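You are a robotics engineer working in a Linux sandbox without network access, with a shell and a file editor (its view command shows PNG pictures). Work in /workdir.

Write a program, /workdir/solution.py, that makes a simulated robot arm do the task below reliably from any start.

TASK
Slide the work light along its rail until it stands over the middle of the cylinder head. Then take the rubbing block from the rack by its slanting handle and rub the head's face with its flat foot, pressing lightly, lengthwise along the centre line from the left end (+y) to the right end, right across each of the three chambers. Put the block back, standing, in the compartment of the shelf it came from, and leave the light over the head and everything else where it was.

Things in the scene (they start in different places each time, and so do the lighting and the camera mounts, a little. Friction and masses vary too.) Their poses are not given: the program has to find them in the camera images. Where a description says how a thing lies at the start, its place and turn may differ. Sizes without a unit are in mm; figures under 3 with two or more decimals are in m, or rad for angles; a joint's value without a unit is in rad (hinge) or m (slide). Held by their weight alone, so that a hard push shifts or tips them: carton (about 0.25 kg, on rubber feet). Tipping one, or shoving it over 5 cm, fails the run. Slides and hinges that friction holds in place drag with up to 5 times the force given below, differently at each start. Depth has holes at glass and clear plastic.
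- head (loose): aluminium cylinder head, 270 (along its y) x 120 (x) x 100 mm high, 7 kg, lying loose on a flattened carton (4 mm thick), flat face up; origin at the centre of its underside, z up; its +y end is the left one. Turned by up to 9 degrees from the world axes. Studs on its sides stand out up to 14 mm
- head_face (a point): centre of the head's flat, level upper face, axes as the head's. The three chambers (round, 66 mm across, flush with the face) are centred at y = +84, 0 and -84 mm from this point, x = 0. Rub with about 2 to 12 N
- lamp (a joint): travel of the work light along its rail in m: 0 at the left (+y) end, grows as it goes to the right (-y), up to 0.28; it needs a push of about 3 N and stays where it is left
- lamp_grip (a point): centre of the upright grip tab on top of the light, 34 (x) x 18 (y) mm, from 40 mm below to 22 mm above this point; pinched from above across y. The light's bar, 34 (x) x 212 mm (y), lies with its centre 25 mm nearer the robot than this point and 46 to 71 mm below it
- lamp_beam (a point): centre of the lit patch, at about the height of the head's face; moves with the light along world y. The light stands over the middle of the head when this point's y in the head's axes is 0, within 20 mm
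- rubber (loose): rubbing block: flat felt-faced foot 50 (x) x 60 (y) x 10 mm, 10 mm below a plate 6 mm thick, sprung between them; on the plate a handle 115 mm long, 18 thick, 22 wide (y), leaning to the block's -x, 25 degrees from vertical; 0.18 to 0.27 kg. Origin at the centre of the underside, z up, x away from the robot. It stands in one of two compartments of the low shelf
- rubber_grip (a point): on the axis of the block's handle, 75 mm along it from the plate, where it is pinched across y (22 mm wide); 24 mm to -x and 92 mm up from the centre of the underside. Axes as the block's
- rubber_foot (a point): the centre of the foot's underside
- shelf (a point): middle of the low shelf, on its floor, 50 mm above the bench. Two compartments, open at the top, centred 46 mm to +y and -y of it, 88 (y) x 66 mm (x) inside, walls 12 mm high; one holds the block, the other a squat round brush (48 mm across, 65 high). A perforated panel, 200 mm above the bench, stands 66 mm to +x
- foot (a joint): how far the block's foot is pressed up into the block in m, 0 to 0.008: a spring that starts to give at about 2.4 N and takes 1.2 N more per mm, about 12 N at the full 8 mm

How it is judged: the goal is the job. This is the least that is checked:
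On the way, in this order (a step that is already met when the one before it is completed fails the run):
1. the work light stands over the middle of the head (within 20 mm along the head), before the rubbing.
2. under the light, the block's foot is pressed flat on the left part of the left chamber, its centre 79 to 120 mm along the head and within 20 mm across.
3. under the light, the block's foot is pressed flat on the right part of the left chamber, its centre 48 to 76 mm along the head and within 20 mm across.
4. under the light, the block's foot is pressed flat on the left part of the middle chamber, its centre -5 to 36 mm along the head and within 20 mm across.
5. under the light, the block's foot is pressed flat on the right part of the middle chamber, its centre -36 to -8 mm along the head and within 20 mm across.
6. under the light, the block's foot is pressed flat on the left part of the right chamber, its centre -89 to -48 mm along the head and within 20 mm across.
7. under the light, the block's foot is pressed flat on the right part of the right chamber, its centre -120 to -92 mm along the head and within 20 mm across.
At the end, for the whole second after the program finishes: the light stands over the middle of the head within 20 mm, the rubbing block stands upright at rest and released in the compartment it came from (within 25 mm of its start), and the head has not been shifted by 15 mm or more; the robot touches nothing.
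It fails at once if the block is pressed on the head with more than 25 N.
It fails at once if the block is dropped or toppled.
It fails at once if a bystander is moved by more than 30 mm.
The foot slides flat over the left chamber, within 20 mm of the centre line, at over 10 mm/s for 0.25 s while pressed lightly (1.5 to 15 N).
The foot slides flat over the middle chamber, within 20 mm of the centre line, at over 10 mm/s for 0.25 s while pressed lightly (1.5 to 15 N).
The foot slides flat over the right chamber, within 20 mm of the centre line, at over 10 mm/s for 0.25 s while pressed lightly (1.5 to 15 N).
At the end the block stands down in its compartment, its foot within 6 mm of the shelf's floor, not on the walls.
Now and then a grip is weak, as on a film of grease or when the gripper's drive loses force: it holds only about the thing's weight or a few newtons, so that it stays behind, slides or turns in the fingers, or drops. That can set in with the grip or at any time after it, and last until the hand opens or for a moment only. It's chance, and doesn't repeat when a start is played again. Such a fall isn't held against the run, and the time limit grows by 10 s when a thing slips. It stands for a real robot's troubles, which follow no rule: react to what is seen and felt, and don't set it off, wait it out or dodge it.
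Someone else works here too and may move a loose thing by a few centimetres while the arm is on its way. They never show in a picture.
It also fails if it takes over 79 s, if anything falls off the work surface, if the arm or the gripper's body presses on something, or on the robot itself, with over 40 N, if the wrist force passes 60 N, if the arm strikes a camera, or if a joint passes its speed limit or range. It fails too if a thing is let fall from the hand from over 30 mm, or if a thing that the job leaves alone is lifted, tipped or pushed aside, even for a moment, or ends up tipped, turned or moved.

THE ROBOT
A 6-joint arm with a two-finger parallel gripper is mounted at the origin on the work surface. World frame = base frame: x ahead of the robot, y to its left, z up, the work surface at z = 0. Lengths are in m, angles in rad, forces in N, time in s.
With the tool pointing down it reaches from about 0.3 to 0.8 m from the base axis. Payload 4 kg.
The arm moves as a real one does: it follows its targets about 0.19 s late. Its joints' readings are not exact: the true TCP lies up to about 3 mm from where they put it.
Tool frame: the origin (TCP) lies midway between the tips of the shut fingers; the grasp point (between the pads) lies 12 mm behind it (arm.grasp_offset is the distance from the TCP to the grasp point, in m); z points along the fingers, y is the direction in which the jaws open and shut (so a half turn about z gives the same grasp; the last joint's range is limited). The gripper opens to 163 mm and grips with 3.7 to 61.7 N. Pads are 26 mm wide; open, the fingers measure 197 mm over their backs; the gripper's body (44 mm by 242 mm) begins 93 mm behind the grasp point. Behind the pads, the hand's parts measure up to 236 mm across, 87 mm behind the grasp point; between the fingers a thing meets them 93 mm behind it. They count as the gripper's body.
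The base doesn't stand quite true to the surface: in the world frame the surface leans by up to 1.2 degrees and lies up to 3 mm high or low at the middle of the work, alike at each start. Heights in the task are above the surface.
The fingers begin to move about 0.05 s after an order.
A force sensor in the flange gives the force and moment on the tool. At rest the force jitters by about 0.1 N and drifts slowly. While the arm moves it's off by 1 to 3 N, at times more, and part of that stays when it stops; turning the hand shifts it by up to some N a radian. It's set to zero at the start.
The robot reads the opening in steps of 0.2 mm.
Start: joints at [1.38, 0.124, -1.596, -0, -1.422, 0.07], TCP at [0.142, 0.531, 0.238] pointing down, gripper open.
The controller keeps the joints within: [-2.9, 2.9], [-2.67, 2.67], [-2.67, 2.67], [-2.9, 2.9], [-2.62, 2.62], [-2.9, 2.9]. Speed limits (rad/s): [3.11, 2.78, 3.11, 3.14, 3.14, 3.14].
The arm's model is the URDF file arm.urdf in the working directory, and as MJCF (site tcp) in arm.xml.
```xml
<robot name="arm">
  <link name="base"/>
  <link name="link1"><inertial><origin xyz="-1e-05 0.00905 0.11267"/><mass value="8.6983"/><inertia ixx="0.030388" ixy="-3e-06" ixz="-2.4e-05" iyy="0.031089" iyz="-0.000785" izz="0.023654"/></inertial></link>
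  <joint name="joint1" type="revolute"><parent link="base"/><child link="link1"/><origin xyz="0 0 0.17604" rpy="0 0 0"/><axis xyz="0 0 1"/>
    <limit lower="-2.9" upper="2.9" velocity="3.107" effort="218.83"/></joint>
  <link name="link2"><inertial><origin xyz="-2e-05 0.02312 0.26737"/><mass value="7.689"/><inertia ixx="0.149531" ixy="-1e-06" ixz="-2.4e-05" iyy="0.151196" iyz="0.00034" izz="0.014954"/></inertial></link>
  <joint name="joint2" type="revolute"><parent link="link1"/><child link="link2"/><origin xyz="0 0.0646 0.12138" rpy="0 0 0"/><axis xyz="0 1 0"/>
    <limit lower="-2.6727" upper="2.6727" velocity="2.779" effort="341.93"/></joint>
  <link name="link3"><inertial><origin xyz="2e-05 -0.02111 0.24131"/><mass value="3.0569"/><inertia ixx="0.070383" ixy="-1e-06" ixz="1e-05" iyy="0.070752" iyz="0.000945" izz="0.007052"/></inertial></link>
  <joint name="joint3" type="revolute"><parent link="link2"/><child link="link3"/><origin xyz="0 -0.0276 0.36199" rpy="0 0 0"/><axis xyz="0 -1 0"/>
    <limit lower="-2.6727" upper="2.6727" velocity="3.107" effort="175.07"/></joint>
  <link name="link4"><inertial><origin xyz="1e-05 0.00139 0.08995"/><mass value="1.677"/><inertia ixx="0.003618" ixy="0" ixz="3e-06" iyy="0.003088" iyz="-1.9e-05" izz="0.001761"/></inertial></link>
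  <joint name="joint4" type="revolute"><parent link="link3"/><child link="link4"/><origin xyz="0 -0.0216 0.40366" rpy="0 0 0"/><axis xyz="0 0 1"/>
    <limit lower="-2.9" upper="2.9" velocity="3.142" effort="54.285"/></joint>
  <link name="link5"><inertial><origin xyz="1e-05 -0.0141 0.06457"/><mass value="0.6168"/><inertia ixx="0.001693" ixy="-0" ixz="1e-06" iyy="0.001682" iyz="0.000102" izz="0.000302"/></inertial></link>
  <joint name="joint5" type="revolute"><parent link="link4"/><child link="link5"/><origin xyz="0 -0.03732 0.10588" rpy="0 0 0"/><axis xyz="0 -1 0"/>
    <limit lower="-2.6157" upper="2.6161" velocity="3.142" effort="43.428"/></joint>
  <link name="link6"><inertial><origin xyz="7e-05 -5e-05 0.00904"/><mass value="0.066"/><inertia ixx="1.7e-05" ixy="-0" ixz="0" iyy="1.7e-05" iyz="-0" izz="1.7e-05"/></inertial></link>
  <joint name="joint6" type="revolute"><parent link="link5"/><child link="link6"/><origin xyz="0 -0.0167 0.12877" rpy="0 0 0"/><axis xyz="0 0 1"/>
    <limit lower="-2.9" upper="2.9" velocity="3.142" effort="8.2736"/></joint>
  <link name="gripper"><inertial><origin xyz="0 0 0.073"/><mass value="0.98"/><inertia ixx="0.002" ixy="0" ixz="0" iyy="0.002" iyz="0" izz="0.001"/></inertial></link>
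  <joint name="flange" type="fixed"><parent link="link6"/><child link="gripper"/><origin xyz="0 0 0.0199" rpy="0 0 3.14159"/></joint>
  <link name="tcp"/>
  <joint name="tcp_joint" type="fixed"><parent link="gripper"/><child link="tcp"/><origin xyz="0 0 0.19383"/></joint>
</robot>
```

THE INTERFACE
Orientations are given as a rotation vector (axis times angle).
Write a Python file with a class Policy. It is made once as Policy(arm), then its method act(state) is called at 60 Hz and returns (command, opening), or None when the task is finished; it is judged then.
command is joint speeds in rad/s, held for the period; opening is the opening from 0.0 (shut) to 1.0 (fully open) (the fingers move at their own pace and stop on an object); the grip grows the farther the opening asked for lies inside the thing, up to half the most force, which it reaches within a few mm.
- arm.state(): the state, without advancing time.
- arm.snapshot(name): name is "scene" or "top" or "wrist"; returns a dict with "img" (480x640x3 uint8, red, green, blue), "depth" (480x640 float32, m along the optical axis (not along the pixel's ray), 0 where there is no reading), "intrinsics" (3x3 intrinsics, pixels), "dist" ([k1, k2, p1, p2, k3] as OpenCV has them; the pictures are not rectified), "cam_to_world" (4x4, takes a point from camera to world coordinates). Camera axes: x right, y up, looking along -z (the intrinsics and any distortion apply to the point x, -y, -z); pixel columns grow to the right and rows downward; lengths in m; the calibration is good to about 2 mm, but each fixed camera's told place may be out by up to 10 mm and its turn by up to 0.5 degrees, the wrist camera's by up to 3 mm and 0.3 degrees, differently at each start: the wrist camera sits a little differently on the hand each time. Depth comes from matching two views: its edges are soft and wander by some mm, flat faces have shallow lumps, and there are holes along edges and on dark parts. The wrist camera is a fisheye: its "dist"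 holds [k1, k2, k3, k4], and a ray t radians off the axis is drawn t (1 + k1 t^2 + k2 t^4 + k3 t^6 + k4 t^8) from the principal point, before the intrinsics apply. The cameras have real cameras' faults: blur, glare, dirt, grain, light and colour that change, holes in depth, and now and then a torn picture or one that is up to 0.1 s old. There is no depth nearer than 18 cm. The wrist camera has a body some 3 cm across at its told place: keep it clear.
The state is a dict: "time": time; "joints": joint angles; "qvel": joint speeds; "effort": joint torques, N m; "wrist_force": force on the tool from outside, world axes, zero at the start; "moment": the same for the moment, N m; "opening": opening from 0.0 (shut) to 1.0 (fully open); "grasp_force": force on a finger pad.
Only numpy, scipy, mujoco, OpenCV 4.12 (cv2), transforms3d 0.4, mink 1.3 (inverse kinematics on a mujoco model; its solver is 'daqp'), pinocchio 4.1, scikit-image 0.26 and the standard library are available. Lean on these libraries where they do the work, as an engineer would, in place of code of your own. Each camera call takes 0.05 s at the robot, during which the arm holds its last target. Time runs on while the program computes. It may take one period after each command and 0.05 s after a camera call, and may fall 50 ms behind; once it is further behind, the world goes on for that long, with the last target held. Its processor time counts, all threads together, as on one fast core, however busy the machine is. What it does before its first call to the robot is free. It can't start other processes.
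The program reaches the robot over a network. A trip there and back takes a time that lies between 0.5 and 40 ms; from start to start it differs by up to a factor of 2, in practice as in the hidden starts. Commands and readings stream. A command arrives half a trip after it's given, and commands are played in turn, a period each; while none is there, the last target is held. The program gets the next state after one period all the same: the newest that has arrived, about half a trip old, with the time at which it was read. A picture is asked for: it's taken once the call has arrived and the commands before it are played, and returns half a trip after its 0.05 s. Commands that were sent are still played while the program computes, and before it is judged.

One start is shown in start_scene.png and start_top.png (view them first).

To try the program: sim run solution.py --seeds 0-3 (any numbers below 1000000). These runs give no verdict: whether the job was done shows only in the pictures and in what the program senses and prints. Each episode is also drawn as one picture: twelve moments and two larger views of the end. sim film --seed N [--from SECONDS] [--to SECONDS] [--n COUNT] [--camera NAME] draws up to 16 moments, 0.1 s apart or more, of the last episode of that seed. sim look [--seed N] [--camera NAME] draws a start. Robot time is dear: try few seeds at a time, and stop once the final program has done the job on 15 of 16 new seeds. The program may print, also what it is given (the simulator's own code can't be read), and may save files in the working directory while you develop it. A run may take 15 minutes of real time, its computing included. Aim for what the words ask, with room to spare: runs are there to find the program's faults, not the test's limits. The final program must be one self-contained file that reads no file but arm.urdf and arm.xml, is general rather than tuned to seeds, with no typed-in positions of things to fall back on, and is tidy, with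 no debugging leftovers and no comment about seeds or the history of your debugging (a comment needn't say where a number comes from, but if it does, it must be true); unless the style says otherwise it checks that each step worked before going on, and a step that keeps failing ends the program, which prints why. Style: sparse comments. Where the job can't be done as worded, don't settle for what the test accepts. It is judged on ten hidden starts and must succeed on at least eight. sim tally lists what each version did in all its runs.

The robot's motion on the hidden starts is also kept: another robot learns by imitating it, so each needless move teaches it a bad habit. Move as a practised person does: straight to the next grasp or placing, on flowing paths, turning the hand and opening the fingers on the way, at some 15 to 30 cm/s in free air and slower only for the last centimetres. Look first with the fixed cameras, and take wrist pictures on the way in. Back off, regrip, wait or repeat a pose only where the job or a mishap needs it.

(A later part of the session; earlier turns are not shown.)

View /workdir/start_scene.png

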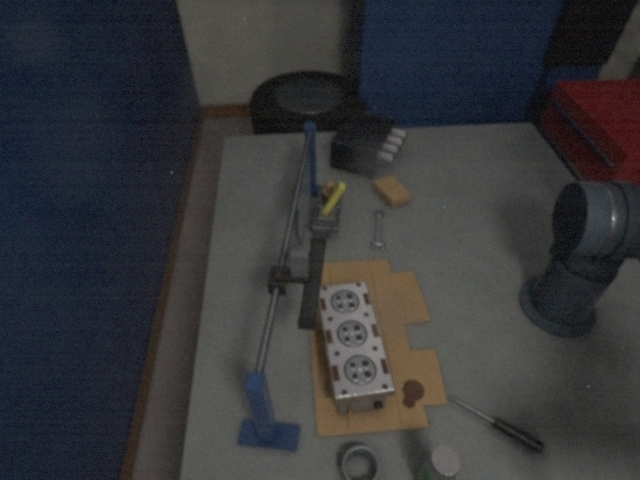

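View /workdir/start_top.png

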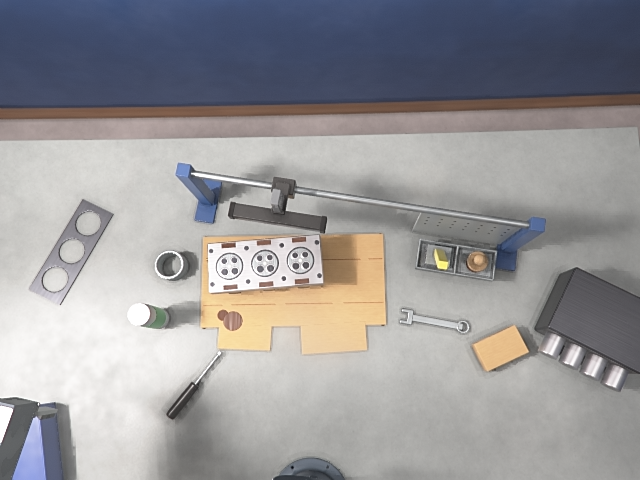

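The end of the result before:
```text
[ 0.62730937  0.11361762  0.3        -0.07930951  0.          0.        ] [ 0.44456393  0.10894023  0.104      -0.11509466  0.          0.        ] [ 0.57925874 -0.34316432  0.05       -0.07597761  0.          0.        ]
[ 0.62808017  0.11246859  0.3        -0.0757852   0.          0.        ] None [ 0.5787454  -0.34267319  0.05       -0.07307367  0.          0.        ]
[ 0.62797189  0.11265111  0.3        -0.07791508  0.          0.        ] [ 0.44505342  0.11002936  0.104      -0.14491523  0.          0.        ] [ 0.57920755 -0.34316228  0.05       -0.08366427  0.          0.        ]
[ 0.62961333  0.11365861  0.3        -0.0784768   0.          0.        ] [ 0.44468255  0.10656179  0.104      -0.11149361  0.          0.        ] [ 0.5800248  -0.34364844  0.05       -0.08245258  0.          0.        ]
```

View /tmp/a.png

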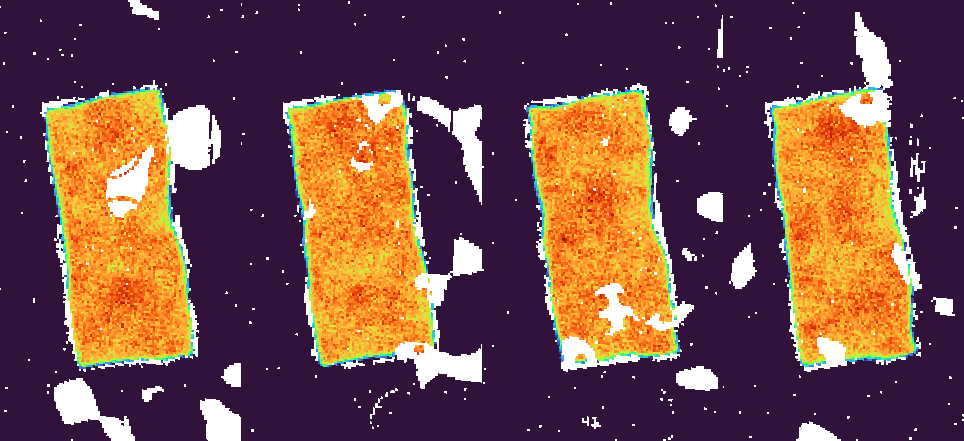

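```bash
cd /workdir; python dev/patch.py r219241663:0 r219241663:2 r219241663:4 r219241663:6
```

View /tmp/a.png

```text
r219241663:6 [ 0.5687 -0.296   0.142  -0.0762 -0.4363  0.    ] 0.0010778022518942935
```

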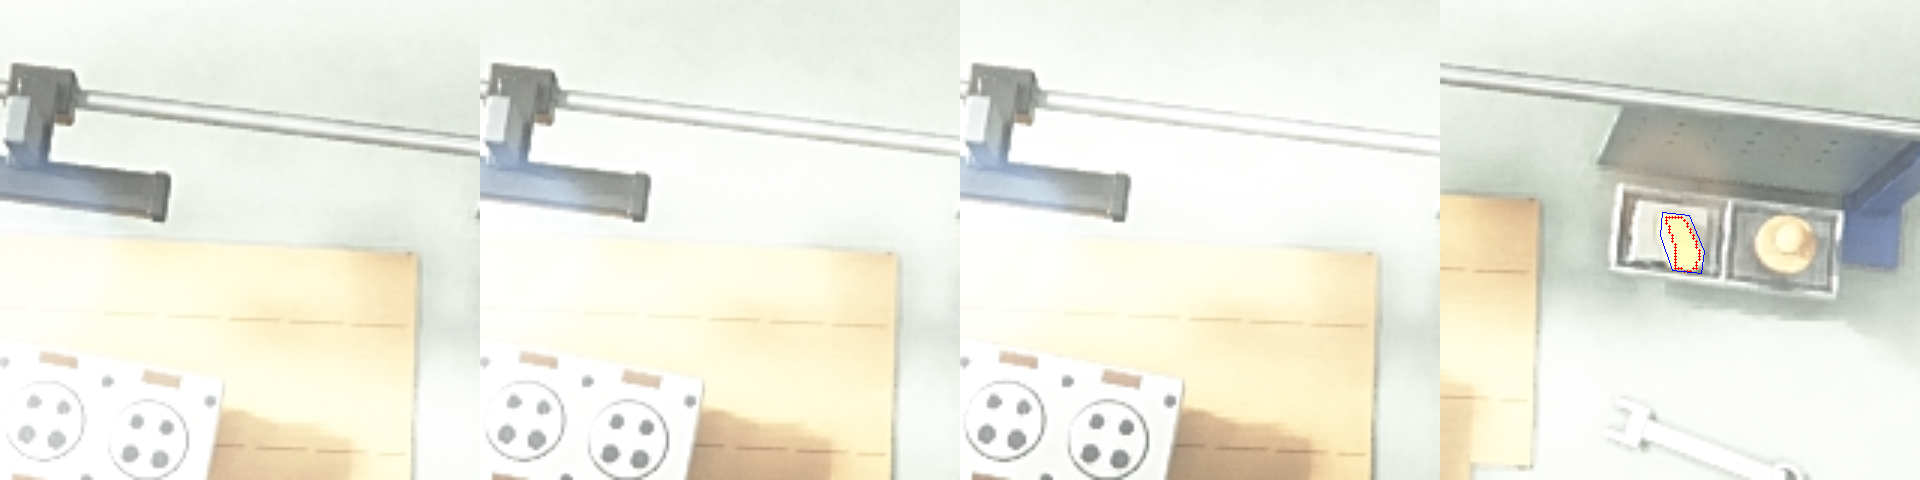

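```bash
cd /workdir; cat > dev/ed.py <<'E'
class Ed:
    def __init__(s,p='solution.py'): s.p=p; s.s=open(p).read()
    def rep(s,a,b):
        assert s.s.count(a)==1,(s.s.count(a),a)
        s.s=s.s.replace(a,b)
    def between(s,a,b,new):
        i=s.s.index(a); j=s.s.index(b,i) if b else len(s.s); s.s=s.s[:i]+new+s.s[j:]
    def save(s): open(s.p,'w').write(s.s)
E
PYTHONPATH=dev python - <<'E'
from ed import Ed
e=Ed()
e.rep("below=0.010, above=0.012","below=0.016, above=0.016")
e.rep("< 0.4 * size[1 - axis] or agree.mean() < 0.7","< 0.3 * size[1 - axis] or agree.mean() < 0.6")
e.rep('''    red, green, blue = cv2.split(img * np.clip(grey.mean() / grey, 0.9, 1.1))
''','''    balanced = img * np.clip(grey.mean() / grey, 0.9, 1.1)
    red, green, blue = cv2.split(np.where(img.max(2, keepdims=True) > 245, img, balanced))
''')
e.rep("if peak < 0.12:","if peak < 0.08:")
e.between("def find_block(","def find_fallen_block",'''def find_block(view, guess, free=(X, Y, YAW)):
    """Pose of the block, standing at the height of `guess`: by its handle's colour, or else by its shape."""
    expected = compose(guess, GRIP)
    grip = find_grip(view, expected, list(free))
    if grip is None or gap(grip, expected) > 0.06:
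        grip = grip_by_depth(view, expected)
    return None if grip is None else compose(grip, FOOT)


def grip_by_depth(view, guess):
    window = view.pixels_near(guess[:3], 0.07)
    if window is None:
        return None
    local = transform(np.linalg.inv(matrix(guess)), view.cloud(window, step=2))
    local = local[(np.abs(local - [0, 0, 0.02]) < [0.03, 0.03, 0.025]).all(1), :2]
    middle = centre_of(local, 2 * HANDLE_HALF[:2], 0.008)
    if middle is None:
        return None
    shift = matrix(guess)[:3, :3] @ [middle[X], middle[Y], -middle[X] * np.tan(LEAN)]
    return guess + offset(*shift[:2])


def taller_side(points, shelf):
    """+1 or -1: the side of the shelf with the taller thing, which is the block."""
    local = transform(np.linalg.inv(matrix(shelf)), points)
    tops = []
    for side in (1, -1):
        inside = (np.abs(local - [-0.015, side * COMPARTMENT_Y, 0.06]) < [0.045, 0.035, 0.085]).all(1)
        if inside.sum() < 40:
            return None
        tops.append(np.sort(local[inside, Z])[-4])
    return np.sign(tops[0] - tops[1]) if max(tops) > 0.08 and abs(tops[0] - tops[1]) > 0.015 else None


''')
e.between("def tab_among","def handle_corners",'''def centre_of(xy, size, tolerance):
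    """Centre of the main cluster of points, if it spans a rectangle of about this size."""
    if len(xy) >= 20:
        xy = xy[np.linalg.norm(xy - np.median(xy, axis=0), axis=1) < max(size)]
    if len(xy) < 20:
        return None
    low, high = np.percentile(xy, [3, 97], axis=0)
    return (low + high) / 2 if np.abs(high - low - size).max() < tolerance else None


def find_tab(view, guess):
    """Pinch pose of the light's grip tab, the only thing that stands so high."""
    window = view.pixels_near(guess[:3] + [0, 0, 0.02], 0.07)
    if window is None:
        return None
    points = view.cloud(window, step=1 + view.depth[window].size // 15000)
    local = transform(np.linalg.inv(matrix(guess)), points[np.abs(points[:, Z] - TAB_TOP) < 0.014])[:, :2]
    middle = centre_of(local[np.linalg.norm(local, axis=1) < 0.06], TAB_SIZE, 0.013)
    return None if middle is None else compose(guess, offset(*middle))


''')
e.rep("RAIL_Z, TAB_TOP, TAB_GRIP_Z, TAB_WIDTH = 0.245, 0.320, 0.300, 0.018","RAIL_Z = 0.245\nTAB_SIZE, TAB_TOP, TAB_GRIP_Z = (0.034, 0.018), 0.320, 0.300")
e.s=e.s.replace("TAB_WIDTH","TAB_SIZE[Y]")
e.between("def find_grip(","def find_block(",'''def find_grip(view, guess, free, radius=0.10):
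    middle = compose(guess, offset(*HANDLE_MIDDLE))[:3]
    window = view.pixels_near(middle, radius)
    patch = window and yellow_patch(view, window, (middle - view.camera[:3, 3]) @ view.camera[:3, Z] + 0.08)
    if patch is None:
        return None
    grip, misfit = fit_handle(view, patch, guess, free)
    return grip if misfit < HANDLE_MISFIT else None


''')
e.rep("if misfit < 0.003 else","if misfit < HANDLE_MISFIT else")
e.rep("FOOT_HALF_LENGTH =","HANDLE_MISFIT = 0.003\nFOOT_HALF_LENGTH =")
e.between("    def survey(self","    def register_top",'''    def survey(self):
        """Fit the bench, then find the things from above; what one picture misses, the next may show."""
        for _ in range(TRIES):
            shots = self.arm.snapshot("top"), self.arm.snapshot("wrist")
            top, wrist = (fit_bench(View(shot, np.eye(4))) for shot in shots)
            if top is not None and wrist is not None:
                break
        else:
            raise Failure("cannot see the bench")
        bench = plane_frame(0.2 * top + 0.8 * wrist)
        self.corrections = {"top": np.linalg.inv(plane_frame(top)), "wrist": np.linalg.inv(bench)}
        self.hand.start(bench)
        self.mount = np.linalg.inv(bench @ matrix(self.hand.pose)) @ View(shots[1], np.eye(4)).camera
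        for attempt in range(3 * TRIES):
            self.find_things(self.view("top") if attempt else View(shots[0], self.corrections["top"]))
            missing = [name for name in self.FINDERS if getattr(self, name) is None]
            if not missing:
                self.surveyed_tab = self.tab
                return
        raise Failure(f"cannot find the {', '.join(missing)}")

    def find_things(self, view):
        if self.head is None:
            self.head = find_head(view, offset(*WORK_MIDDLE), reach=0.3)
        points = view.cloud(step=2)
        points = points[np.linalg.norm(points[:, :2] - self.hand.pose[:2], axis=1) > 0.25]
        rail = find_rail(points)
        if rail is None:
            return
        near_rail = np.abs(transform(np.linalg.inv(matrix(rail)), points)[:, X]) < 0.08
        high = points[near_rail & (np.abs(points[:, Z] - TAB_TOP) < 0.014)]
        if self.tab is None and len(high):
            self.tab = find_tab(view, offset(*np.median(high[:, :2], axis=0), TAB_GRIP_Z, rail[YAW]))
        if self.shelf is None:
            self.shelf = find_shelf(view, rail, reach=0.45)
        if self.shelf is not None and self.block is None and (side := taller_side(points, self.shelf)):
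            self.compartment_y = side * COMPARTMENT_Y
            self.block = self.compartment()

''')
e.rep("    return None if rim is None else rim - offset(z=WALL)","    return None if rim is None else offset(rim[X], rim[Y], SHELF_Z, guess[YAW])")
e.rep('''def find_shelf(view, guess, reach=0.025):
''','''def find_shelf(view, guess, reach=0.025):
    """The shelf is fixed to the rail's frame and keeps its turn."""
''')
e.rep('''        if name == "shelf":
            seen[YAW] = known[YAW]
''','')
e.rep("def plane_frame(plane, about):","def plane_frame(plane):")
e.rep("keeps the x and y of the point `about`.","keeps the x and y of the middle of the work.")
e.rep("np.r_[about, plane @ np.r_[about, 1]] - m[:3, :2] @ about","np.r_[WORK_MIDDLE, plane @ np.r_[WORK_MIDDLE, 1]] - m[:3, :2] @ WORK_MIDDLE")
e.rep("def fit_bench(view, about):","def fit_bench(view):")
e.rep("points[:, :2] - about, axis=1) < 0.6","points[:, :2] - WORK_MIDDLE, axis=1) < 0.6")
e.rep("TRIES = 4\n","TRIES = 4\nWORK_MIDDLE = np.array([0.55, 0.0])  # halfway across the arm's reach\n")
e.rep("-0.004, 0.004","-0.007, 0.007")
e.rep('''        hand.aim(hand.goal + offset(*axes[:, Y] * travel), 0.14)
        sag_added = False''','''        hand.halt()
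        hand.aim(hand.goal + offset(*axes[:, Y] * travel), 0.14)
        slide, sag_added = hand.strokes[-1], False''')
e.rep("hand.strokes[0].left < RAMP","slide.left < RAMP")
e.between("    def lift_block","    def carry",'''    def lift_block(self):
        hand, start = self.hand, offset(*self.block[:4])
        yield from hand.go(self.hand_for(start + offset(z=0.03)), 0.12, left=0.3, ramp=0.3)
        if self.support_under(start) == SHELF_Z:
            start = compose(start, offset(x=-FRONT_OF_SHELF))
        yield from hand.go(self.hand_for(start, CARRY_Z), left=2 * RAMP - 0.28)
        if not self.grip_is_steady(self.view()):
            hand.halt()
            self.slip("the block does not come along")
        yield from hand.play(RAMP)

''')
e.rep("offset(x=-0.06)), left=0.5)","offset(x=-FRONT_OF_SHELF)), left=0.5)")
e.rep("CARRY_Z = 0.135","CARRY_Z = 0.135\nFRONT_OF_SHELF = 0.06")
e.save()
E
cat > dev/t3.py <<'E'
import sys,time,glob,pickle,re;sys.path.insert(0,'.')
from solution import *
np.set_printoptions(precision=1,suppress=True,linewidth=220)
def f(p): return None if p is None else np.r_[p[:3]*1000,np.degrees(p[3:4])]
for r in sorted(glob.glob('data/r*')):
    D=pickle.load(open(f'{r}/log.pk','rb')); T=D['things']; print(r, 'side',np.sign(relative(T['shelf'],T['block'])[1]))
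    for fn in sorted(glob.glob(r+'/*.pkl')):
        s=pickle.load(open(fn,'rb'))
        if s['name']=='top' and s['t']<1:
            v=View(s,np.linalg.inv(plane_frame(fit_bench(View(s,np.eye(4))))));pts=v.cloud(step=2);pts=pts[pts[:,0]>.3];rail=find_rail(pts);sh=find_shelf(v,rail,.45)
            loc=transform(np.linalg.inv(matrix(sh)),pts);tops=[np.sort(loc[(np.abs(loc - [-0.015, sd * COMPARTMENT_Y, 0.06]) < [0.045, 0.035, 0.085]).all(1),2])[-4]*1000 for sd in (1,-1)]
            print('  top',f(find_head(v,offset(.55,0),.3)),taller_side(pts,sh),np.array(tops))
    for l in open(f'{r}/ev'):
        m=re.search(r'#(\d+) (block|head)',l)
        if not m: continue
        s=pickle.load(open(f'{r}/{int(m[1]):03d}.pkl','rb')); v=View(s,D['cor'][s['name']])
        if m[2]=='head':
            h=find_head(v,T['head']); print('     head',m[1],h if h is None else f(h-T['head']));continue
        g=compose(T['block']+offset(.006,.008),GRIP);a=find_grip(v,g,[X,Y,YAW]);b=grip_by_depth(v,g)
        print('  ',m[1],f(a),None if b is None else f(b if a is None else b-a))
E
OMP_NUM_THREADS=1 python dev/t3.py > /tmp/o; grep -v "  head" /tmp/o; grep "  head" /tmp/o | awk '{printf "%s%s", $0, (NR%4?"":"\n")}'
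```

```text
data/r218688805 side 1.0
  top [417.2   9.1 104.   -8.6] 1.0 [126.8  56.9]
   5 [ 589.6 -235.9  142.     1.2] [ 2.5  2.1  0.  -3.9]
   6 [ 590.3 -236.1  142.     0.2] [ 1.8 -0.3  0.  -2.8]
   7 [ 590.5 -236.3  142.    -0.7] [ 1.6 -0.6  0.  -2. ]
   12 None None
   13 None None
   19 [ 590.3 -242.   142.     0.1] [ 1.9 -0.5  0.  -2.7]
data/r218688809 side 1.0
  top [497.1   2.5 104.   -8.9] 1.0 [125.6  60.7]
   5 [ 564.8 -277.   142.    -3. ] [ 2.5  0.8  0.  -1.4]
   6 [ 566.  -278.7  142.    -3.9] [ 0.2  0.5  0.  -0.5]
   13 [ 565.5 -281.   142.    -4. ] [ 1.6  0.1  0.  -0.4]
data/r218918739 side -1.0
  top [478.5 -18.7 104.    4.2] -1.0 [ 60.9 127.6]
   5 [ 529.3 -399.7  142.    -8.9] [2.1 0.6 0.  0.5]
   6 [ 531.8 -399.8  142.    -8.5] [ 0.  -0.1  0.   0.2]
   13 [ 533.2 -404.2  142.    -8.4] [-1.1 -0.2  0.  -0. ]
data/r218918998 side 1.0
  top [417.2   9.1 104.   -8.6] 1.0 [126.8  56.9]
   6 [ 589.8 -235.8  142.     1.9] [ 0.3  1.2  0.  -2. ]
   7 [ 590.3 -236.4  142.    -0.5] [1.3 0.2 0.  0.4]
   14 [ 591.8 -242.6  142.     0. ] [ 1.2 -0.1  0.  -0.1]
data/r218919025 side -1.0
  top [445.3  32.3 104.    0.1] -1.0 [ 62.7 127.2]
   5 [ 594.3 -312.1  142.     0.5] [-0.8  0.6  0.  -0.3]
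   6 [ 594.9 -313.   142.     1.6] [ 0.7 -0.   0.  -1.4]
   13 [ 598.8 -314.1  142.     0.1] [ 0.9 -0.   0.   0.1]
data/r218919297 side -1.0
  top [505.7  61.3 104.   -5. ] -1.0 [ 63.  127.4]
   6 [ 553.3 -352.9  142.    -5.4] [ 0.2  3.2  0.  -0.8]
   7 [ 554.2 -352.8  142.    -5. ] [ 2.6 -0.2  0.  -1.2]
   17 [ 558.6 -357.   142.    -5.9] [ 1.5 -0.4  0.  -0.3]
data/r218961927 side -1.0
  top [485.4  20.7 104.   -7.5] -1.0 [ 60.6 124.2]
   6 [ 608.4 -312.2  142.    -1.1] [2.  2.6 0.  1.9]
   7 [ 610.8 -310.8  142.     0.2] [2.1 0.6 0.  0.6]
   14 [ 614.6 -316.   142.     1.2] [ 2.1  0.1  0.  -0.4]
data/r218962418 side -1.0
  top [480.7   6.7 104.   -1.7] -1.0 [ 64.3 129.7]
   5 [ 554.6 -406.   142.    -5.3] [-0.9  1.5  0.  -0.6]
   6 [ 555.  -406.4  142.    -8. ] [ 2.5 -0.   0.   2.1]
   15 [ 559.5 -410.8  142.    -5.8] [ 1.8 -0.1  0.  -0.1]
data/r218965885 side -1.0
  top [529.2   1.9 104.   -4.2] -1.0 [ 61.4 123.6]
   6 [ 609.7 -331.2  142.     2. ] [-2.1  0.8  0.  -1.1]
   7 [ 611.  -331.8  142.     3.4] [-1.  -0.8  0.  -2.5]
   14 [ 613.4 -333.1  142.     1.4] [-1.6 -0.3  0.  -0.4]
data/r218969880 side -1.0
  top [532.1 -29.9 104.    4.3] -1.0 [ 61.2 125.9]
   6 [ 599.6 -330.   142.    -0.4] [ 1.3  0.8  0.  -0.6]
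   7 [ 601.3 -330.8  142.    -1.1] [0.4 0.6 0.  0.1]
   14 [ 600.8 -335.1  142.    -1.9] [0.6 0.1 0.  0.9]
data/r219241660 side -1.0
  top [532.9  46.1 104.   -7.2] -1.0 [ 62.7 124.6]
   4 [ 588.  -342.9  142.     2.5] [ 2.3  2.1  0.  -1.5]
   5 [ 589.2 -343.4  142.     1.7] [ 2.   0.1  0.  -0.8]
   15 [ 592.9 -345.3  142.     0.9] [-0.2  0.   0.  -0. ]
data/r219241661 side -1.0
  top [544.9 -35.5 104.   -7.7] -1.0 [ 59.  127.8]
   4 [ 524.  -408.9  142.    -9.8] [ 2.2  1.4  0.  -0.3]
   5 [ 524.9 -407.9  142.   -10.4] [ 1.6 -0.3  0.   0.4]
   14 [ 526.3 -408.8  142.    -9.6] [ 1.7 -0.9  0.  -0.4]
data/r219241663 side 1.0
  top [444.2 109.  104.   -6.9] 1.0 [95.7 49.5]
  top [445.9 109.8 104.   -7.4] 1.0 [124.6  60.6]
  top [445.5 109.8 104.   -7.8] 1.0 [121.8  43.1]
  top [444.3 108.  104.   -6.4] 1.0 [125.2  62.1]
   10 [ 563.2 -296.6  142.    -3.8] [1.9 2.3 0.  0.3]
   11 [ 565.9 -295.7  142.    -3.9] [-0.2 -1.   0.   0.3]
   22 [ 567.2 -302.1  142.    -2.7] [-0.5 -0.1  0.  -0.9]
data/r219241667 side 1.0
  top [429.1  48.1 104.   -6.4] 1.0 [128.1  59.8]
   4 [ 541.5 -301.1  142.   -11.4] [1.6 2.8 0.  1.2]
   5 [ 543.3 -299.9  142.    -9.9] [ 2.4 -0.1  0.  -0.3]
   14 [ 545.6 -305.3  142.   -10. ] [ 2.2  0.2  0.  -0.2]
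     head 2 [-0.4  5.3  0.  -0.1]     head 3 [-1.8 -2.1  0.  -0.1]     head 5 [2.8 0.6 0.  0.1]     head 11 [ 0.2  1.6  0.  -0.4]
     head 15 [ 0.5 -2.   0.  -0.2]     head 19 None     head 2 [-1.5 -1.6  0.   0.3]     head 3 [-1.9 -1.5  0.  -0. ]
     head 5 [-2.4 -0.6  0.   0.8]     head 9 [-1.4 -0.7  0.  -0.1]     head 13 [0.8 5.  0.  0.1]     head 2 [-3.8  1.8  0.  -0.4]
     head 3 [-1.9  1.8  0.  -0.1]     head 5 [ 1.3  2.9  0.  -0. ]     head 9 [-1.1  2.7  0.   0. ]     head 13 [1.3 1.5 0.  0.2]
     head 2 [-1.   4.4  0.   0.3]     head 3 [-1.9 -2.8  0.  -0.1]     head 6 [ 1.5  0.3  0.  -0.4]     head 10 [-0.1  1.2  0.   0.2]
     head 14 None     head 2 [-3.4 -0.5  0.  -0.9]     head 3 [-2.4 -2.9  0.   0. ]     head 5 [ 1.3 -1.6  0.   0.2]
     head 9 [-1.9 -1.9  0.  -0.2]     head 13 [1.4 6.3 0.  0.1]     head 2 [-1.6 -3.8  0.  -0. ]     head 3 [-2.8 -3.8  0.   0.2]
     head 6 [0.3 1.4 0.  0.3]     head 12 [ 0.8 -2.2  0.   0.4]     head 17 None     head 2 [-6.2 -6.6  0.   0.3]
     head 3 [-8.1 -8.6  0.  -0. ]     head 6 [-2.2 -4.9  0.   0.7]     head 10 [-4.4 -5.6  0.  -0.1]     head 14 [1.1 5.8 0.  0.6]
     head 15 [ 1.7  6.4  0.  -0.1]     head 2 [-1.1 -6.3  0.  -0.1]     head 3 [-1.3 -6.7  0.  -0.1]     head 5 [0.7 2.4 0.  0.6]
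     head 10 [-0.2 -3.4  0.   0.1]     head 15 None     head 2 [-2.5  2.6  0.   0.1]     head 3 [-2.2  2.3  0.   0.1]
     head 6 [0.2 3.  0.  0.3]     head 10 [-1.4  2.5  0.   0.1]     head 14 [-0.   1.9  0.   0.1]     head 2 [-3.9 -0.7  0.   0.3]
     head 3 [-4.2 -0.2  0.   0.1]     head 6 [0.3 1.8 0.  0. ]     head 10 [-1.2  1.8  0.   0. ]     head 14 [ 1.1  2.1  0.  -0. ]
     head 2 [-3.8 -3.1  0.  -0.1]     head 3 [-3.4 -3.1  0.  -0.4]     head 4 [-0.8  2.5  0.  -0.5]     head 10 [ 0.  -0.3  0.  -0.1]
     head 11 [ 1.   2.3  0.  -0.1]     head 2 [-0.5 -1.   0.   0.4]     head 3 [-1.  -1.7  0.   0.3]     head 4 [0.4 0.4 0.  0.5]
     head 10 [ 0.4 -0.9  0.   0.6]     head 11 [1.1 2.2 0.  0.4]     head 8 [-1.3 -0.7  0.   0. ]     head 9 [-0.1 -1.   0.   0. ]
     head 10 [2.3 0.5 0.  0.3]     head 17 [-0.3  1.8  0.   0. ]     head 18 [ 0.3  1.6  0.  -0.3]     head 2 [-3.1 -4.4  0.   0.1]
     head 3 [-2.3 -2.7  0.   0.3]     head 4 [2.4 0.1 0.  0.2]     head 10 [-1.8 -1.4  0.   0.1]     head 11 [0.7 3.2 0.  0.1]
```

```bash
cd /workdir; cat > dev/t4.py <<'E'
import sys,glob,pickle,re;sys.path.insert(0,'.')
import numpy as np
np.set_printoptions(precision=1,suppress=True,linewidth=220)
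src=open('solution.py').read()
R=[]
for r in sorted(glob.glob('data/r*'))[1:]:
    D=pickle.load(open(f'{r}/log.pk','rb'));ev=open(f'{r}/ev').read()
    R.append((D,{n:[pickle.load(open(f'{r}/{int(k):03d}.pkl','rb')) for k in re.findall(r'#(\d+) '+n,ev)] for n in('head','shelf')}))
for b,k in [(.010,.5),(.016,.5),(.016,.35),(.016,.2),(.012,.35),(.012,.2)]:
    g={'__file__':'solution.py'};exec(src.replace("top - below / 2, guess",f"top - below * {k}, guess").replace("below=0.016",f"below={b}"),g)
    for n in ('head','shelf'):
      E=[];C=[]
      for D,S in R:
        e=[];c=[]
        for s in S[n]:
            v=g['View'](s,D['cor']['wrist']);h=g['find_'+n](v,D['things'][n])
            if h is not None: e.append(h[:2]);c.append((v.camera[:2,3]-h[:2])/(v.camera[2,3]-h[2]))
        E+=list(np.array(e)-np.mean(e,0));C+=list(np.array(c)-np.mean(c,0))
      E=np.array(E)*1000;C=np.array(C);print(b,k,n,len(E),E.std(0),abs(E).max(0),'slope',(E*C).sum(0)/(C*C).sum(0))
E
OMP_NUM_THREADS=1 python dev/t4.py
```

```text
0.01 0.5 head 65 [1.7 1.6] [3.9 4.6] slope [ 5.1 -0.5]
0.01 0.5 shelf 28 [0.4 1.6] [0.9 3. ] slope [ 2.6 -9.5]
0.016 0.5 head 63 [1.9 2.8] [5.1 8.6] slope [ 3.4 -2.8]
0.016 0.5 shelf 28 [0.4 1.6] [0.9 3. ] slope [ 2.6 -9.5]
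0.016 0.35 head 63 [1.9 2. ] [4.7 6.1] slope [ 5.5 -0.3]
0.016 0.35 shelf 28 [0.6 1.1] [1.2 2.4] slope [ 6.1 -6.4]
0.016 0.2 head 63 [2.1 2.3] [4.3 6.4] slope [7.7 2.3]
0.016 0.2 shelf 28 [0.8 0.7] [1.5 1.6] slope [ 9.4 -3.5]
0.012 0.35 head 65 [1.8 1.7] [4.2 4.5] slope [6.2 0.4]
0.012 0.35 shelf 28 [0.6 1.1] [1.2 2.4] slope [ 6.1 -6.4]
0.012 0.2 head 65 [2.  2.2] [4.1 6.6] slope [8.  2.3]
0.012 0.2 shelf 28 [0.8 0.7] [1.5 1.6] slope [ 9.4 -3.5]
```

```bash
cd /workdir; PYTHONPATH=dev python - <<'E'
from ed import Ed
e=Ed()
e.rep("below=0.016, above=0.016","below=0.012, above=0.016")
e.rep("top - below / 2, guess","top - 0.4 * below, guess")
e.rep("    return compose(plane, offset(fit[0], fit[1], below / 2, fit[2]))","    return compose(plane, offset(fit[0], fit[1], top - plane[Z], fit[2]))")
e.rep("gap(seen, known) < 0.006 and","gap(seen, known) < 0.007 and")
e.rep("0.3 * known + 0.7 * seen","0.4 * known + 0.6 * seen")
e.rep("LIGHT_TOLERANCE = 0.009","LIGHT_TOLERANCE = 0.010")
e.save()
E
cat > dev/fault.py <<'E'
class G: t0=None; done=False; moved=False
def weak(phase,delay,width,dur=99):
    global TAMPER,FAULT
    def FAULT(s,st):
        if G.t0 is not None and not G.done and st['time']>G.t0+delay:
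            if st['opening']*.163<.0235 and st['grasp_force']<25:
                G.g=st['grasp_force']; st['grasp_force']=30.
    def TAMPER(s,r):
        t=s.t()
        if G.t0 is None and s.held is not None and s.phase==phase: G.t0=t
        if G.t0 is not None and not G.done and t>G.t0+delay:
            if r[1]>0 or t>G.t0+delay+dur: G.done=True; s.say('fault over',getattr(G,'g',None))
            else: return r[0],width/.163
        return r
def moved(until):
    global FAULT,find_head
    real=find_head
    def find_head(v,g,reach=.06):
        h=real(v,g,reach); return h if h is None or G.moved else h+offset(.015,.035)
    Policy.FINDERS=dict(Policy.FINDERS,head=find_head)
    def FAULT(s,st):
        if s.phase==until: G.moved=True
E
cat > dev/ft <<'E'
#!/bin/bash
cd /workdir; n=t_$1.py; cat solution.py dev/head.py dev/fault.py > $n; echo "$2" >> $n; sim run $n --seeds $1 > /tmp/ft_$1 2>&1; rm $n
E
chmod +x dev/ft
dev/ft 13 "weak('take_block',0,.0218)"; dev/ft 14 "weak('stroke',1.2,.0218)"; dev/ft 15 "moved('rub')"; dev/ft 16 "weak('put_back',0.1,.026,.25)"; cat /tmp/ft_1[3-6]
```

```text
seed 13: ran (21.77 s, 0.23 s of it while the program computed)
  peaks (forces smoothed over 0.04 s; joint_speed as a share of its limit): {'wrist_N': 18.78, 'joint_speed': 0.27}
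  printed:
    Done.
    /workdir/data/r219666586
    0.00 survey [657.4 100.2 300.   -6.4] [514.2   9.6 104.   -4.7] [ 594.3 -315.8   50.    -6.4] [ 599.4 -270.1   50.    -6.4] [ 0.   0.   2.4  0.  -0.1 -0.7]
    0.00 STEP slide_light light 104.3
    6.34 STEP take_block light -1.0
    9.94 STEP rub light 0.2
    12.80 touch level 1.1
    12.80 stroke start
    16.40 stroke None F [3.8 6.6 9.5] y [ 106.3 -102.9] x [-1.6  1. ] z [ 1.2 -1.9 -2.4 -2.6 -3.4 -0.7]
    16.77 STEP put_back light 0.6
    19.32 touch level -0.4
    19.32 fault over 5.545194000005722
    20.20 STEP None light 0.6
    20.20 top check at 8.7 light -1.7 rel yaw 1.8
    20.20 top check at 20.2 light -1.4 rel yaw 2.5
    20.20 block in compartment [ 0.6 -0.1  0.   0.1  0.   0. ]
    pictures 16
seed 13 drawn, picture: /workdir/pics/film_25_13.png
1 run
seed 14: ran (21.58 s, 0.14 s of it while the program computed)
  peaks (forces smoothed over 0.04 s; joint_speed as a share of its limit): {'wrist_N': 18.51, 'joint_speed': 0.23}
  printed:
    Done.
    /workdir/data/r219711111
    0.00 survey [647.8 157.2 300.   -1.1] [490.    2.5 104.    8.2] [ 622.  -296.7   50.    -1.1] [ 622.8 -250.7   50.    -1.1] [ 0.  -0.   1.6 -0.   0.2 -0.8]
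    0.00 STEP slide_light light 145.1
    6.41 STEP take_block light -0.8
    9.88 STEP rub light -1.0
    12.77 touch level -0.9
    12.77 stroke start
    16.35 stroke None F [3.6 6.4 9.8] y [ 106.  -102.5] x [-0.9  1.1] z [-0.8 -3.6 -4.  -1.5 -2.4 -2.9]
    16.72 STEP put_back light -0.9
    19.20 touch level -0.6
    19.20 fault over 5.544739589095116
    20.07 STEP None light -0.9
    20.07 top check at 8.7 light 0.2 rel yaw 8.3
    20.07 top check at 20.1 light -0.7 rel yaw 9.2
    20.07 block in compartment [ 1.2 -0.   0.  -0.1  0.   0. ]
    pictures 16
seed 14 drawn, picture: /workdir/pics/film_26_14.png
1 run
seed 15: ran (38.33 s, 0.36 s of it while the program computed)
  peaks (forces smoothed over 0.04 s; joint_speed as a share of its limit): {'wrist_N': 16.77, 'joint_speed': 0.33}
  printed:
    rub: the head has been moved from under the light
    Done.
    /workdir/data/r219756976
    0.00 survey [642.  153.7 300.   -1.9] [486.6 141.3 104.   -8. ] [ 606.3 -314.2   50.    -1.9] [ 607.8 -268.3   50.    -1.9] [ 0.   0.   7.9  0.   0.3 -1. ]
    0.00 STEP slide_light light 24.4
    5.75 STEP take_block light -4.1
    9.71 STEP rub light -3.4
    11.59 STEP put_back light 32.1
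    15.49 touch level -0.6
    16.36 STEP slide_light light 37.6
    21.78 STEP take_block light 2.0
    25.62 STEP rub light 2.0
    28.77 touch level 1.3
    28.77 stroke start
    32.36 stroke None F [4.6 6.5 9.1] y [ 106.3 -102.5] x [0.1 0.7] z [ 1.4 -1.3 -0.9 -1.1 -1.1 -1.3]
    32.72 STEP put_back light 2.0
    35.73 touch level -0.8
    36.60 STEP None light 2.0
    36.60 top check at 8.5 light 36.0 rel yaw -5.1
    36.60 top check at 16.4 light 37.4 rel yaw -5.7
    36.60 top check at 24.4 light 5.9 rel yaw -5.9
    36.60 top check at 36.6 light 5.7 rel yaw -5.5
    36.60 block in compartment [-0.1 -0.7  0.  -0.2  0.   0. ]
    pictures 33
seed 15 drawn, picture: /workdir/pics/film_27_15.png
1 run
seed 16: ran (26.78 s, 0.21 s of it while the program computed)
  peaks (forces smoothed over 0.04 s; joint_speed as a share of its limit): {'wrist_N': 16.92, 'joint_speed': 0.31}
  printed:
    put_back: the grip has gone weak
    set_down: the block has slipped out of the fingers
    Done.
    /workdir/data/r219837172
    0.00 survey [632.9 126.8 300.   -6.8] [460.7  63.5 104.   -8.1] [ 561.9 -319.6   50.    -6.8] [ 567.3 -273.9   50.    -6.8] [ 0.  -0.   3.7  0.   0.  -1. ]
    0.00 STEP slide_light light 84.8
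    6.03 STEP take_block light -1.6
    9.80 STEP rub light -1.9
    12.88 touch level 0.7
    12.88 stroke start
    16.48 stroke None F [5.1 6.5 8.8] y [ 106.4 -102.9] x [0.2 0.9] z [ 0.8 -1.1 -0.8 -1.2 -1.1 -1.3]
    16.87 STEP put_back light -1.5
    17.10 STEP set_down light -1.5
    17.27 fault over 0.0
    17.48 STEP recover_block light -1.5
    18.43 recovered [445.4 -36.  104.   -6.3   0.    0. ]
    18.43 STEP take_block light -1.5
    21.43 STEP put_back light -1.1
    24.30 touch level -2.2
    25.18 STEP None light -1.1
    25.18 top check at 8.6 light -4.6 rel yaw -0.7
    25.18 top check at 20.2 light -0.3 rel yaw -1.3
    25.18 top check at 25.2 light -3.7 rel yaw -0.3
    25.18 block in compartment [ 0.3 -0.2 -0.  -0.5 -0.   0. ]
    pictures 24
seed 16 drawn, picture: /workdir/pics/film_28_16.png
1 run
```

```bash
cd /workdir; PYTHONPATH=dev python - <<'E'
from ed import Ed
e=Ed()
e.rep('''        travel = -light_error(self.tab, self.head) / np.cos(self.head[YAW] - self.tab[YAW])
''','''        self.tab = compose(self.tab, offset(y=relative(self.tab, hand.pose)[Y]))
        travel = -light_error(self.tab, self.head) / np.cos(self.head[YAW] - self.tab[YAW])
''')
e.rep("self.tab + offset(*axes[:, Y] * (relative(self.tab, hand.pose)[Y] - slack))","compose(self.tab, offset(y=relative(self.tab, hand.pose)[Y] - slack))")
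e.save()
E
cat >> dev/fault.py <<'E'
def grease(phase,delay,force,dur=99):
    global TAMPER,FAULT
    G.w=.0219
    def FAULT(s,st):
        G.g=st['grasp_force']
        if G.t0 is not None and not G.done and st['time']>G.t0+delay and st['opening']*.163<.0235: st['grasp_force']=30.
    def TAMPER(s,r):
        t=s.t()
        if G.t0 is None and s.held is not None and s.phase==phase: G.t0=t
        if G.t0 is not None and not G.done and t>G.t0+delay:
            if r[1]>0 or t>G.t0+delay+dur: G.done=True; s.say('fault over',G.g,G.w)
            else:
                if t>G.t0+delay+.12: G.w+=np.clip(G.g-force,-3,3)*4e-6
                s.say('# g %.2f %.3f'%(G.g,G.w*1000)); return r[0],G.w/.163
        return r
E
dev/ft 13 "grease('take_block',0,1.0)"; cat /tmp/ft_13; d=$(grep -o 'data/r[0-9]*' /tmp/ft_13); grep -v "# g" $d/ev | sed -n '8,40p'; grep "# g" $d/ev | awk 'NR%6==0' | head -20
```

```text
seed 13: ran (28.67 s, 0.11 s of it while the program computed)
  peaks (forces smoothed over 0.04 s; joint_speed as a share of its limit): {'wrist_N': 18.98, 'joint_speed': 0.27}
  printed:
    rub: the block has moved in the fingers
    Done.
    /workdir/data/r219916123
    0.00 survey [657.4 100.2 300.   -6.4] [514.2   9.6 104.   -4.7] [ 594.3 -315.8   50.    -6.4] [ 599.4 -270.1   50.    -6.4] [ 0.   0.   2.4  0.  -0.1 -0.7]
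    0.00 STEP slide_light light 104.3
    6.24 STEP take_block light -1.3
    9.91 STEP rub light -0.3
    10.53 STEP set_down light -0.3
    13.63 touch level None
    13.63 fault over 0.0 0.021188926450819812
    13.82 STEP take_block light -0.3
    16.73 STEP rub light -0.9
    19.71 touch level -1.1
    19.71 stroke start
    23.31 stroke None F [4.2 6.7 9.4] y [ 106.2 -102.9] x [-1.5  0.9] z [-1.  -3.3 -2.6 -2.8 -3.5 -1.4]
    23.68 STEP put_back light -0.0
    26.23 touch level -0.6
    27.12 STEP None light -0.0
    27.12 top check at 8.6 light -1.4 rel yaw 1.8
    27.12 top check at 15.5 light -1.0 rel yaw 1.7
    27.12 top check at 27.1 light -2.0 rel yaw 1.9
    27.12 block in compartment [ 0.8  0.3 -0.   0.8  0.   0. ]
    pictures 28
seed 13 drawn, picture: /workdir/pics/film_29_13.png
1 run
7.01  #4 block True [ 586.8 -277.2   50.    -6.7    0.     0. ]
7.91  #5 block True [ 587.3 -277.3   50.    -6.5    0.     0. ]
7.91  #5 shelf True [ 584.9 -327.8   50.    -6.4    0.     0. ]
8.92  #7 inhand [-2.6 -2.7 -4.3  0.  -0.8  0. ] held [-0.9 -2.1 -1.   0.   0.1  0. ]
9.57  #8 inhand [-13.   -3.4 -26.6   0.   -0.8   0. ] held [-0.9 -2.1 -1.   0.   0.1  0. ]
9.57  #9 inhand None held [-0.9 -2.1 -1.   0.   0.1  0. ]
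9.91 STEP rub light -0.3
10.53  #10 inhand [ 29.  -47.7 -73.2   0.    0.3   0. ] held [-0.9 -2.1 -1.   0.   0.1  0. ]
10.53  #11 inhand [  20.6  -58.3 -109.     0.     2.8    0. ] held [-0.9 -2.1 -1.   0.   0.1  0. ]
10.53 STEP set_down light -0.3
10.53  #12 inhand [  27.   -91.2 -112.     0.     0.2    0. ] held [  22.4  -57.7 -105.8    0.     2.8    0. ]
10.53  #13 inhand [  27.6 -100.2 -112.4    0.     0.6    0. ] held [  22.4  -57.7 -105.8    0.     2.8    0. ]
11.37  #14 inhand [  23.3 -133.5 -123.8    0.     0.2    0. ] held [  29.4  -99.6 -109.1    0.     0.6    0. ]
11.37  #15 inhand [  24.9 -107.3  -99.5    0.     0.2    0. ] held [  29.4  -99.6 -109.1    0.     0.6    0. ]
11.60 touch start
13.63 touch level None
13.63 fault over 0.0 0.021188926450819812
13.82 STEP take_block light -0.3
13.92  #16 head True [507.3   1.8 104.   -4.5   0.    0. ]
13.92  #16 block True [ 586.  -277.4   50.    -6.     0.     0. ]
14.82  #17 block True [ 586.9 -278.5   50.    -7.2    0.     0. ]
14.82  #17 shelf True [ 584.3 -328.    50.    -6.4    0.     0. ]
15.81  #19 inhand [-2.6 -2.7 -4.7  0.  -0.6  0. ] held [-0.7 -2.2 -1.2  0.   0.1  0. ]
16.47  #20 inhand [-2.6 -2.8 -4.6  0.  -0.6  0. ] held [-0.7 -2.2 -1.2  0.   0.1  0. ]
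16.73 STEP rub light -0.9
17.34  #21 inhand [-2.1 -2.7 -3.7  0.   0.1  0. ] held [-0.7 -2.2 -1.2  0.   0.1  0. ]
18.12  #22 inhand [-2.1 -2.6 -2.9  0.  -0.   0. ] held [-0.7 -2.2 -1.2  0.   0.1  0. ]
18.12  #22 head True [507.3   1.2 104.   -4.9   0.    0. ]
18.44 touch start
19.71 touch level -1.1
19.71 stroke start
23.31 stroke None F [4.2 6.7 9.4] y [ 106.2 -102.9] x [-1.5  0.9] z [-1.  -3.3 -2.6 -2.8 -3.5 -1.4]
23.31  #23 inhand [-2.  -2.6 -2.9  0.  -0.1  0. ] held [-0.7 -2.2 -1.2  0.   0.1  0. ]
9.09 # g 30.67 21.948
9.19 # g 28.07 22.020
9.29 # g 0.22 22.063
9.39 # g 0.57 22.047
9.49 # g 0.12 22.030
9.74 # g 0.06 22.009
9.84 # g 0.09 21.987
9.94 # g 0.07 21.965
10.04 # g 0.00 21.941
10.14 # g 0.00 21.917
10.24 # g 0.00 21.893
10.34 # g 0.00 21.869
10.44 # g 0.00 21.845
10.83 # g 0.00 21.821
10.93 # g 0.00 21.797
11.03 # g 0.00 21.773
11.13 # g 0.00 21.749
11.23 # g 0.00 21.725
11.33 # g 0.00 21.701
11.58 # g 0.00 21.677
```

```bash
cd /workdir; PYTHONPATH=dev python - <<'E'
from ed import Ed
e=Ed()
e.between("    def grip_is_steady","    def slip(",'''    def grip_is_steady(self, view):
        """Compare the handle with where it was in the hand; a second picture may overrule an alarm."""
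        moved = None
        for again in (False, True):
            seen = self.grip_in_hand(self.view() if again else view)
            if seen is None:
                break
            moved = seen + self.held_bias
            if gap(moved, self.held) < 0.005 and abs(moved[PITCH] - self.held[PITCH]) < 0.06:
                return True
        if moved is None:
            return True
        if box_distance(relative(moved, offset())[:3] - HANDLE_MIDDLE, HANDLE_HALF) > 0.02:
            self.lose_block("the block has stayed behind")
        self.held = moved
        return False

''')
e.between("        if not self.lit():\n            return self.slide_light","    # ---- looking",'''        if self.lit() and not (self.rubbed and self.block_is_home()):
            return self.take_block
        if self.is_at_handle():
            return self.withdraw
        return None if self.lit() else self.slide_light

''')
e.rep('''    def foot_at(self''','''    def is_at_handle(self):
        return gap(self.hand.goal, self.at_handle()) < 0.05

    def foot_at(self''')
e.rep("if gap(hand.goal, self.at_handle()) > 0.05:","if not self.is_at_handle():")
e.between("        if self.rubbed or not self.lit():","    def recover_block",'''
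    def withdraw(self):
        yield from self.hand.go(self.at_handle(0.08), left=0, ramp=0.35)
        if not self.confirm(["block"]):
            self.lose_block("the block is not standing where it was put")
        self.check_light()

    # ---- mishaps

    def set_down(self):
        """Stand a slipping block on the nearest safe place, to take a new grip there."""
        hand = self.hand
        hand.brake()
        self.glance(self.view())
        foot = self.foot_at(hand.pose)
        if foot[Z] > self.support_under(foot) + 0.004:
            foot = self.foot_at(hand.goal)
            spot = compose(self.head, offset(y=np.clip(relative(self.head, foot)[Y], RUB_TO, RUB_FROM)))
            if gap(foot, self.compartment()) < gap(foot, spot):
                yield from self.put_back()
                return
            if self.support_under(foot) != FACE_Z:
                yield from self.carry(spot, left=0.3)
                self.glance(self.view())
            yield from self.touch_down(spot, 2.5)
        else:
            hand.halt()
            yield from hand.settle()
        yield from self.let_go()

''')
e.rep('''            hand.halt()
            self.slip("the block does not come along")''','''            hand.halt()
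            yield from hand.settle()
            self.slip("the block does not come along")''')
e.rep('''    def brake(self):''','''    def settle(self, within=0.003):
        yield from self.play()
        yield from self.wait(lambda: gap(self.pose, self.target) < within, 0.4)

    def brake(self):''')
e.rep("        yield from self.wait(lambda: gap(self.pose, self.target) < 0.005, 0.4)\n","        yield from self.settle(0.005)\n")
e.rep('''        yield from hand.go(clear, left=0)
        yield from hand.wait(lambda: gap(hand.pose, hand.target) < 0.002, 0.5)
''','''        hand.aim(clear)
        yield from hand.settle()
''')
e.rep("abs(local[X]) < 0.012 and abs(local[Y]) < 0.018","abs(local[X]) < 0.010 and abs(local[Y]) < 0.016")
e.rep("for top, size in ((self.head, HEAD_SIZE), (self.shelf, SHELF_SIZE)):","for top, size, height in ((self.head, HEAD_SIZE, FACE_Z), (self.shelf, SHELF_SIZE, SHELF_Z)):")
e.rep("return top[Z]","return height")
e.save()
e=Ed('dev/fault.py')
e.rep("G.w=.0219","G.w=.02197; G.n=0")
e.rep("if r[1]>0 or t>G.t0+delay+dur: G.done=True; s.say('fault over',G.g,G.w)","G.n=G.n+1 if G.g<.01 else 0\n            if r[1]>0 or t>G.t0+delay+dur or G.n>4: G.done=True; s.say('fault over',G.g,G.w)")
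e.rep("if t>G.t0+delay+.12: G.w+=np.clip(G.g-force,-3,3)*4e-6","if G.g<6: G.w+=np.clip(G.g-force,-3,3)*2e-6")
e.save()
E
dev/ft 13 "grease('take_block',0,0.8)"; dev/ft 14 "grease('stroke',1.0,1.0)";  dev/ft 17 "grease('rub',0.0,1.2)"; dev/ft 18 "grease('put_back',0.0,1.2)"; for i in 13 14 17 18; do grep -v "top check" /tmp/ft_$i; done
```

```text
seed 13: ran (25.95 s, 0.1 s of it while the program computed)
  peaks (forces smoothed over 0.04 s; joint_speed as a share of its limit): {'wrist_N': 18.98, 'joint_speed': 0.28}
  printed:
    rub: the grip has gone weak
    set_down: the block has stayed behind
    Done.
    /workdir/data/r220003987
    0.00 survey [657.4 100.2 300.   -6.4] [514.2   9.6 104.   -4.7] [ 594.3 -315.8   50.    -6.4] [ 599.4 -270.1   50.    -6.4] [ 0.   0.   2.4  0.  -0.1 -0.7]
    0.00 STEP slide_light light 104.3
    6.24 STEP take_block light -1.3
    9.84 STEP rub light -0.3
    9.96 fault over 0.0 0.02194991448444714
    9.97 STEP set_down light -0.3
    9.97 STEP recover_block light -0.3
    11.04 recovered [ 586.5 -278.9   50.    -5.5    0.     0. ]
    11.04 STEP take_block light -0.3
    14.04 STEP rub light 0.5
    17.01 touch level -0.8
    17.01 stroke start
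    20.61 stroke None F [3.9 6.9 9.4] y [ 106.2 -102.9] x [-1.7  0.9] z [-0.7 -3.3 -2.3 -2.7 -3.5 -0.6]
    20.98 STEP put_back light 0.5
    23.52 touch level -0.4
    23.70 STEP withdraw light 0.5
    24.40 STEP None light 0.5
    24.40 block in compartment [0.6 0.2 0.  0.8 0.  0. ]
    pictures 24
seed 13 drawn, picture: /workdir/pics/film_30_13.png
1 run
seed 14: ran (28.92 s, 0.12 s of it while the program computed)
  peaks (forces smoothed over 0.04 s; joint_speed as a share of its limit): {'wrist_N': 18.52, 'joint_speed': 0.28}
  printed:
    rub: the handle gives way under the press
    Done.
    /workdir/data/r220045374
    0.00 survey [647.8 157.2 300.   -1.1] [490.    2.5 104.    8.2] [ 622.  -296.7   50.    -1.1] [ 622.8 -250.7   50.    -1.1] [ 0.  -0.   1.6 -0.   0.2 -0.8]
    0.00 STEP slide_light light 145.1
    6.36 STEP take_block light -0.9
    9.83 STEP rub light -1.2
    12.70 touch level -0.5
    12.70 stroke start
    15.57 STEP set_down light -0.6
    16.07 fault over 0.2520964771974832 0.02197885808157124
    16.23 STEP take_block light -0.6
    17.93 STEP rub light -0.6
    20.04 touch level -1.5
    20.04 stroke start
    23.62 stroke None F [4.  6.5 9.7] y [ 106.  -102.6] x [-0.8  1.1] z [-1.5 -4.2 -4.5 -1.9 -3.  -3.5]
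    23.99 STEP put_back light -0.8
    26.49 touch level -0.9
    26.66 STEP withdraw light -0.8
    27.36 STEP None light -0.8
    27.36 block in compartment [ 0.5 -0.   0.  -0.1  0.  -0. ]
    pictures 23
seed 14 drawn, picture: /workdir/pics/film_31_14.png
1 run
seed 17: ran (12.62 s, 0.27 s of it while the program computed)
  peaks (forces smoothed over 0.04 s; joint_speed as a share of its limit): {'wrist_N': 15.62, 'joint_speed': 0.22}
  printed:
    rub: the grip has gone weak
    set_down: the block has stayed behind
    Stopped: the block has toppled or swung round, and its handle is out of reach
    /workdir/data/r220099931
    0.00 survey [633.6 192.9 300.    0. ] [407.6  91.7 104.    0.2] [ 611.8 -255.5   50.     0. ] [ 611.7 -209.5   50.     0. ] [ 0.   0.   1.4 -0.   0.  -0.8]
    0.00 STEP slide_light light 100.7
    5.97 STEP take_block light -0.8
    9.61 STEP rub light -1.8
    10.04 fault over 0.0 0.021952201958497744
    10.06 STEP set_down light -1.8
    10.06 STEP recover_block light -1.8
    pictures 12
seed 17 drawn, picture: /workdir/pics/film_32_17.png
1 run
seed 18: ran (27.39 s, 0.44 s of it while the program computed)
  peaks (forces smoothed over 0.04 s; joint_speed as a share of its limit): {'wrist_N': 19.57, 'joint_speed': 0.31}
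  printed:
    put_back: the grip has gone weak
    set_down: the block has slipped out of the fingers
    Done.
    /workdir/data/r220130888
    0.00 survey [638.2  77.2 300.   -6.2] [486.1 -11.5 104.   -5. ] [ 577.5 -338.3   50.    -6.2] [ 572.5 -384.1   50.    -6.2] [ 0.   0.   1.6  0.   0.1 -0.8]
    0.00 STEP slide_light light 103.4
    6.44 STEP take_block light -1.5
    10.34 STEP rub light -3.5
    13.56 touch level 0.2
    13.56 stroke start
    17.14 stroke None F [4.  6.7 9.2] y [ 106.1 -102.5] x [-1.8  0.8] z [ 0.2 -2.5 -2.  -2.3 -3.8 -0.9]
    17.51 STEP put_back light -3.8
    18.26 fault over 0.0 0.021993924840581224
    18.27 STEP set_down light -3.8
    18.43 STEP recover_block light -3.8
    19.32 recovered [ 468.5 -227.1    3.    10.2   -1.3   -6. ]
    19.32 STEP take_block light -3.8
    22.41 STEP put_back light -3.3
    24.89 touch level -0.9
    25.06 STEP withdraw light -3.3
    25.76 STEP None light -3.3
    25.76 block in compartment [ 0.2 -0.1  0.   3.5  0.   0. ]
    pictures 24
seed 18 drawn, picture: /workdir/pics/film_33_18.png
1 run
```

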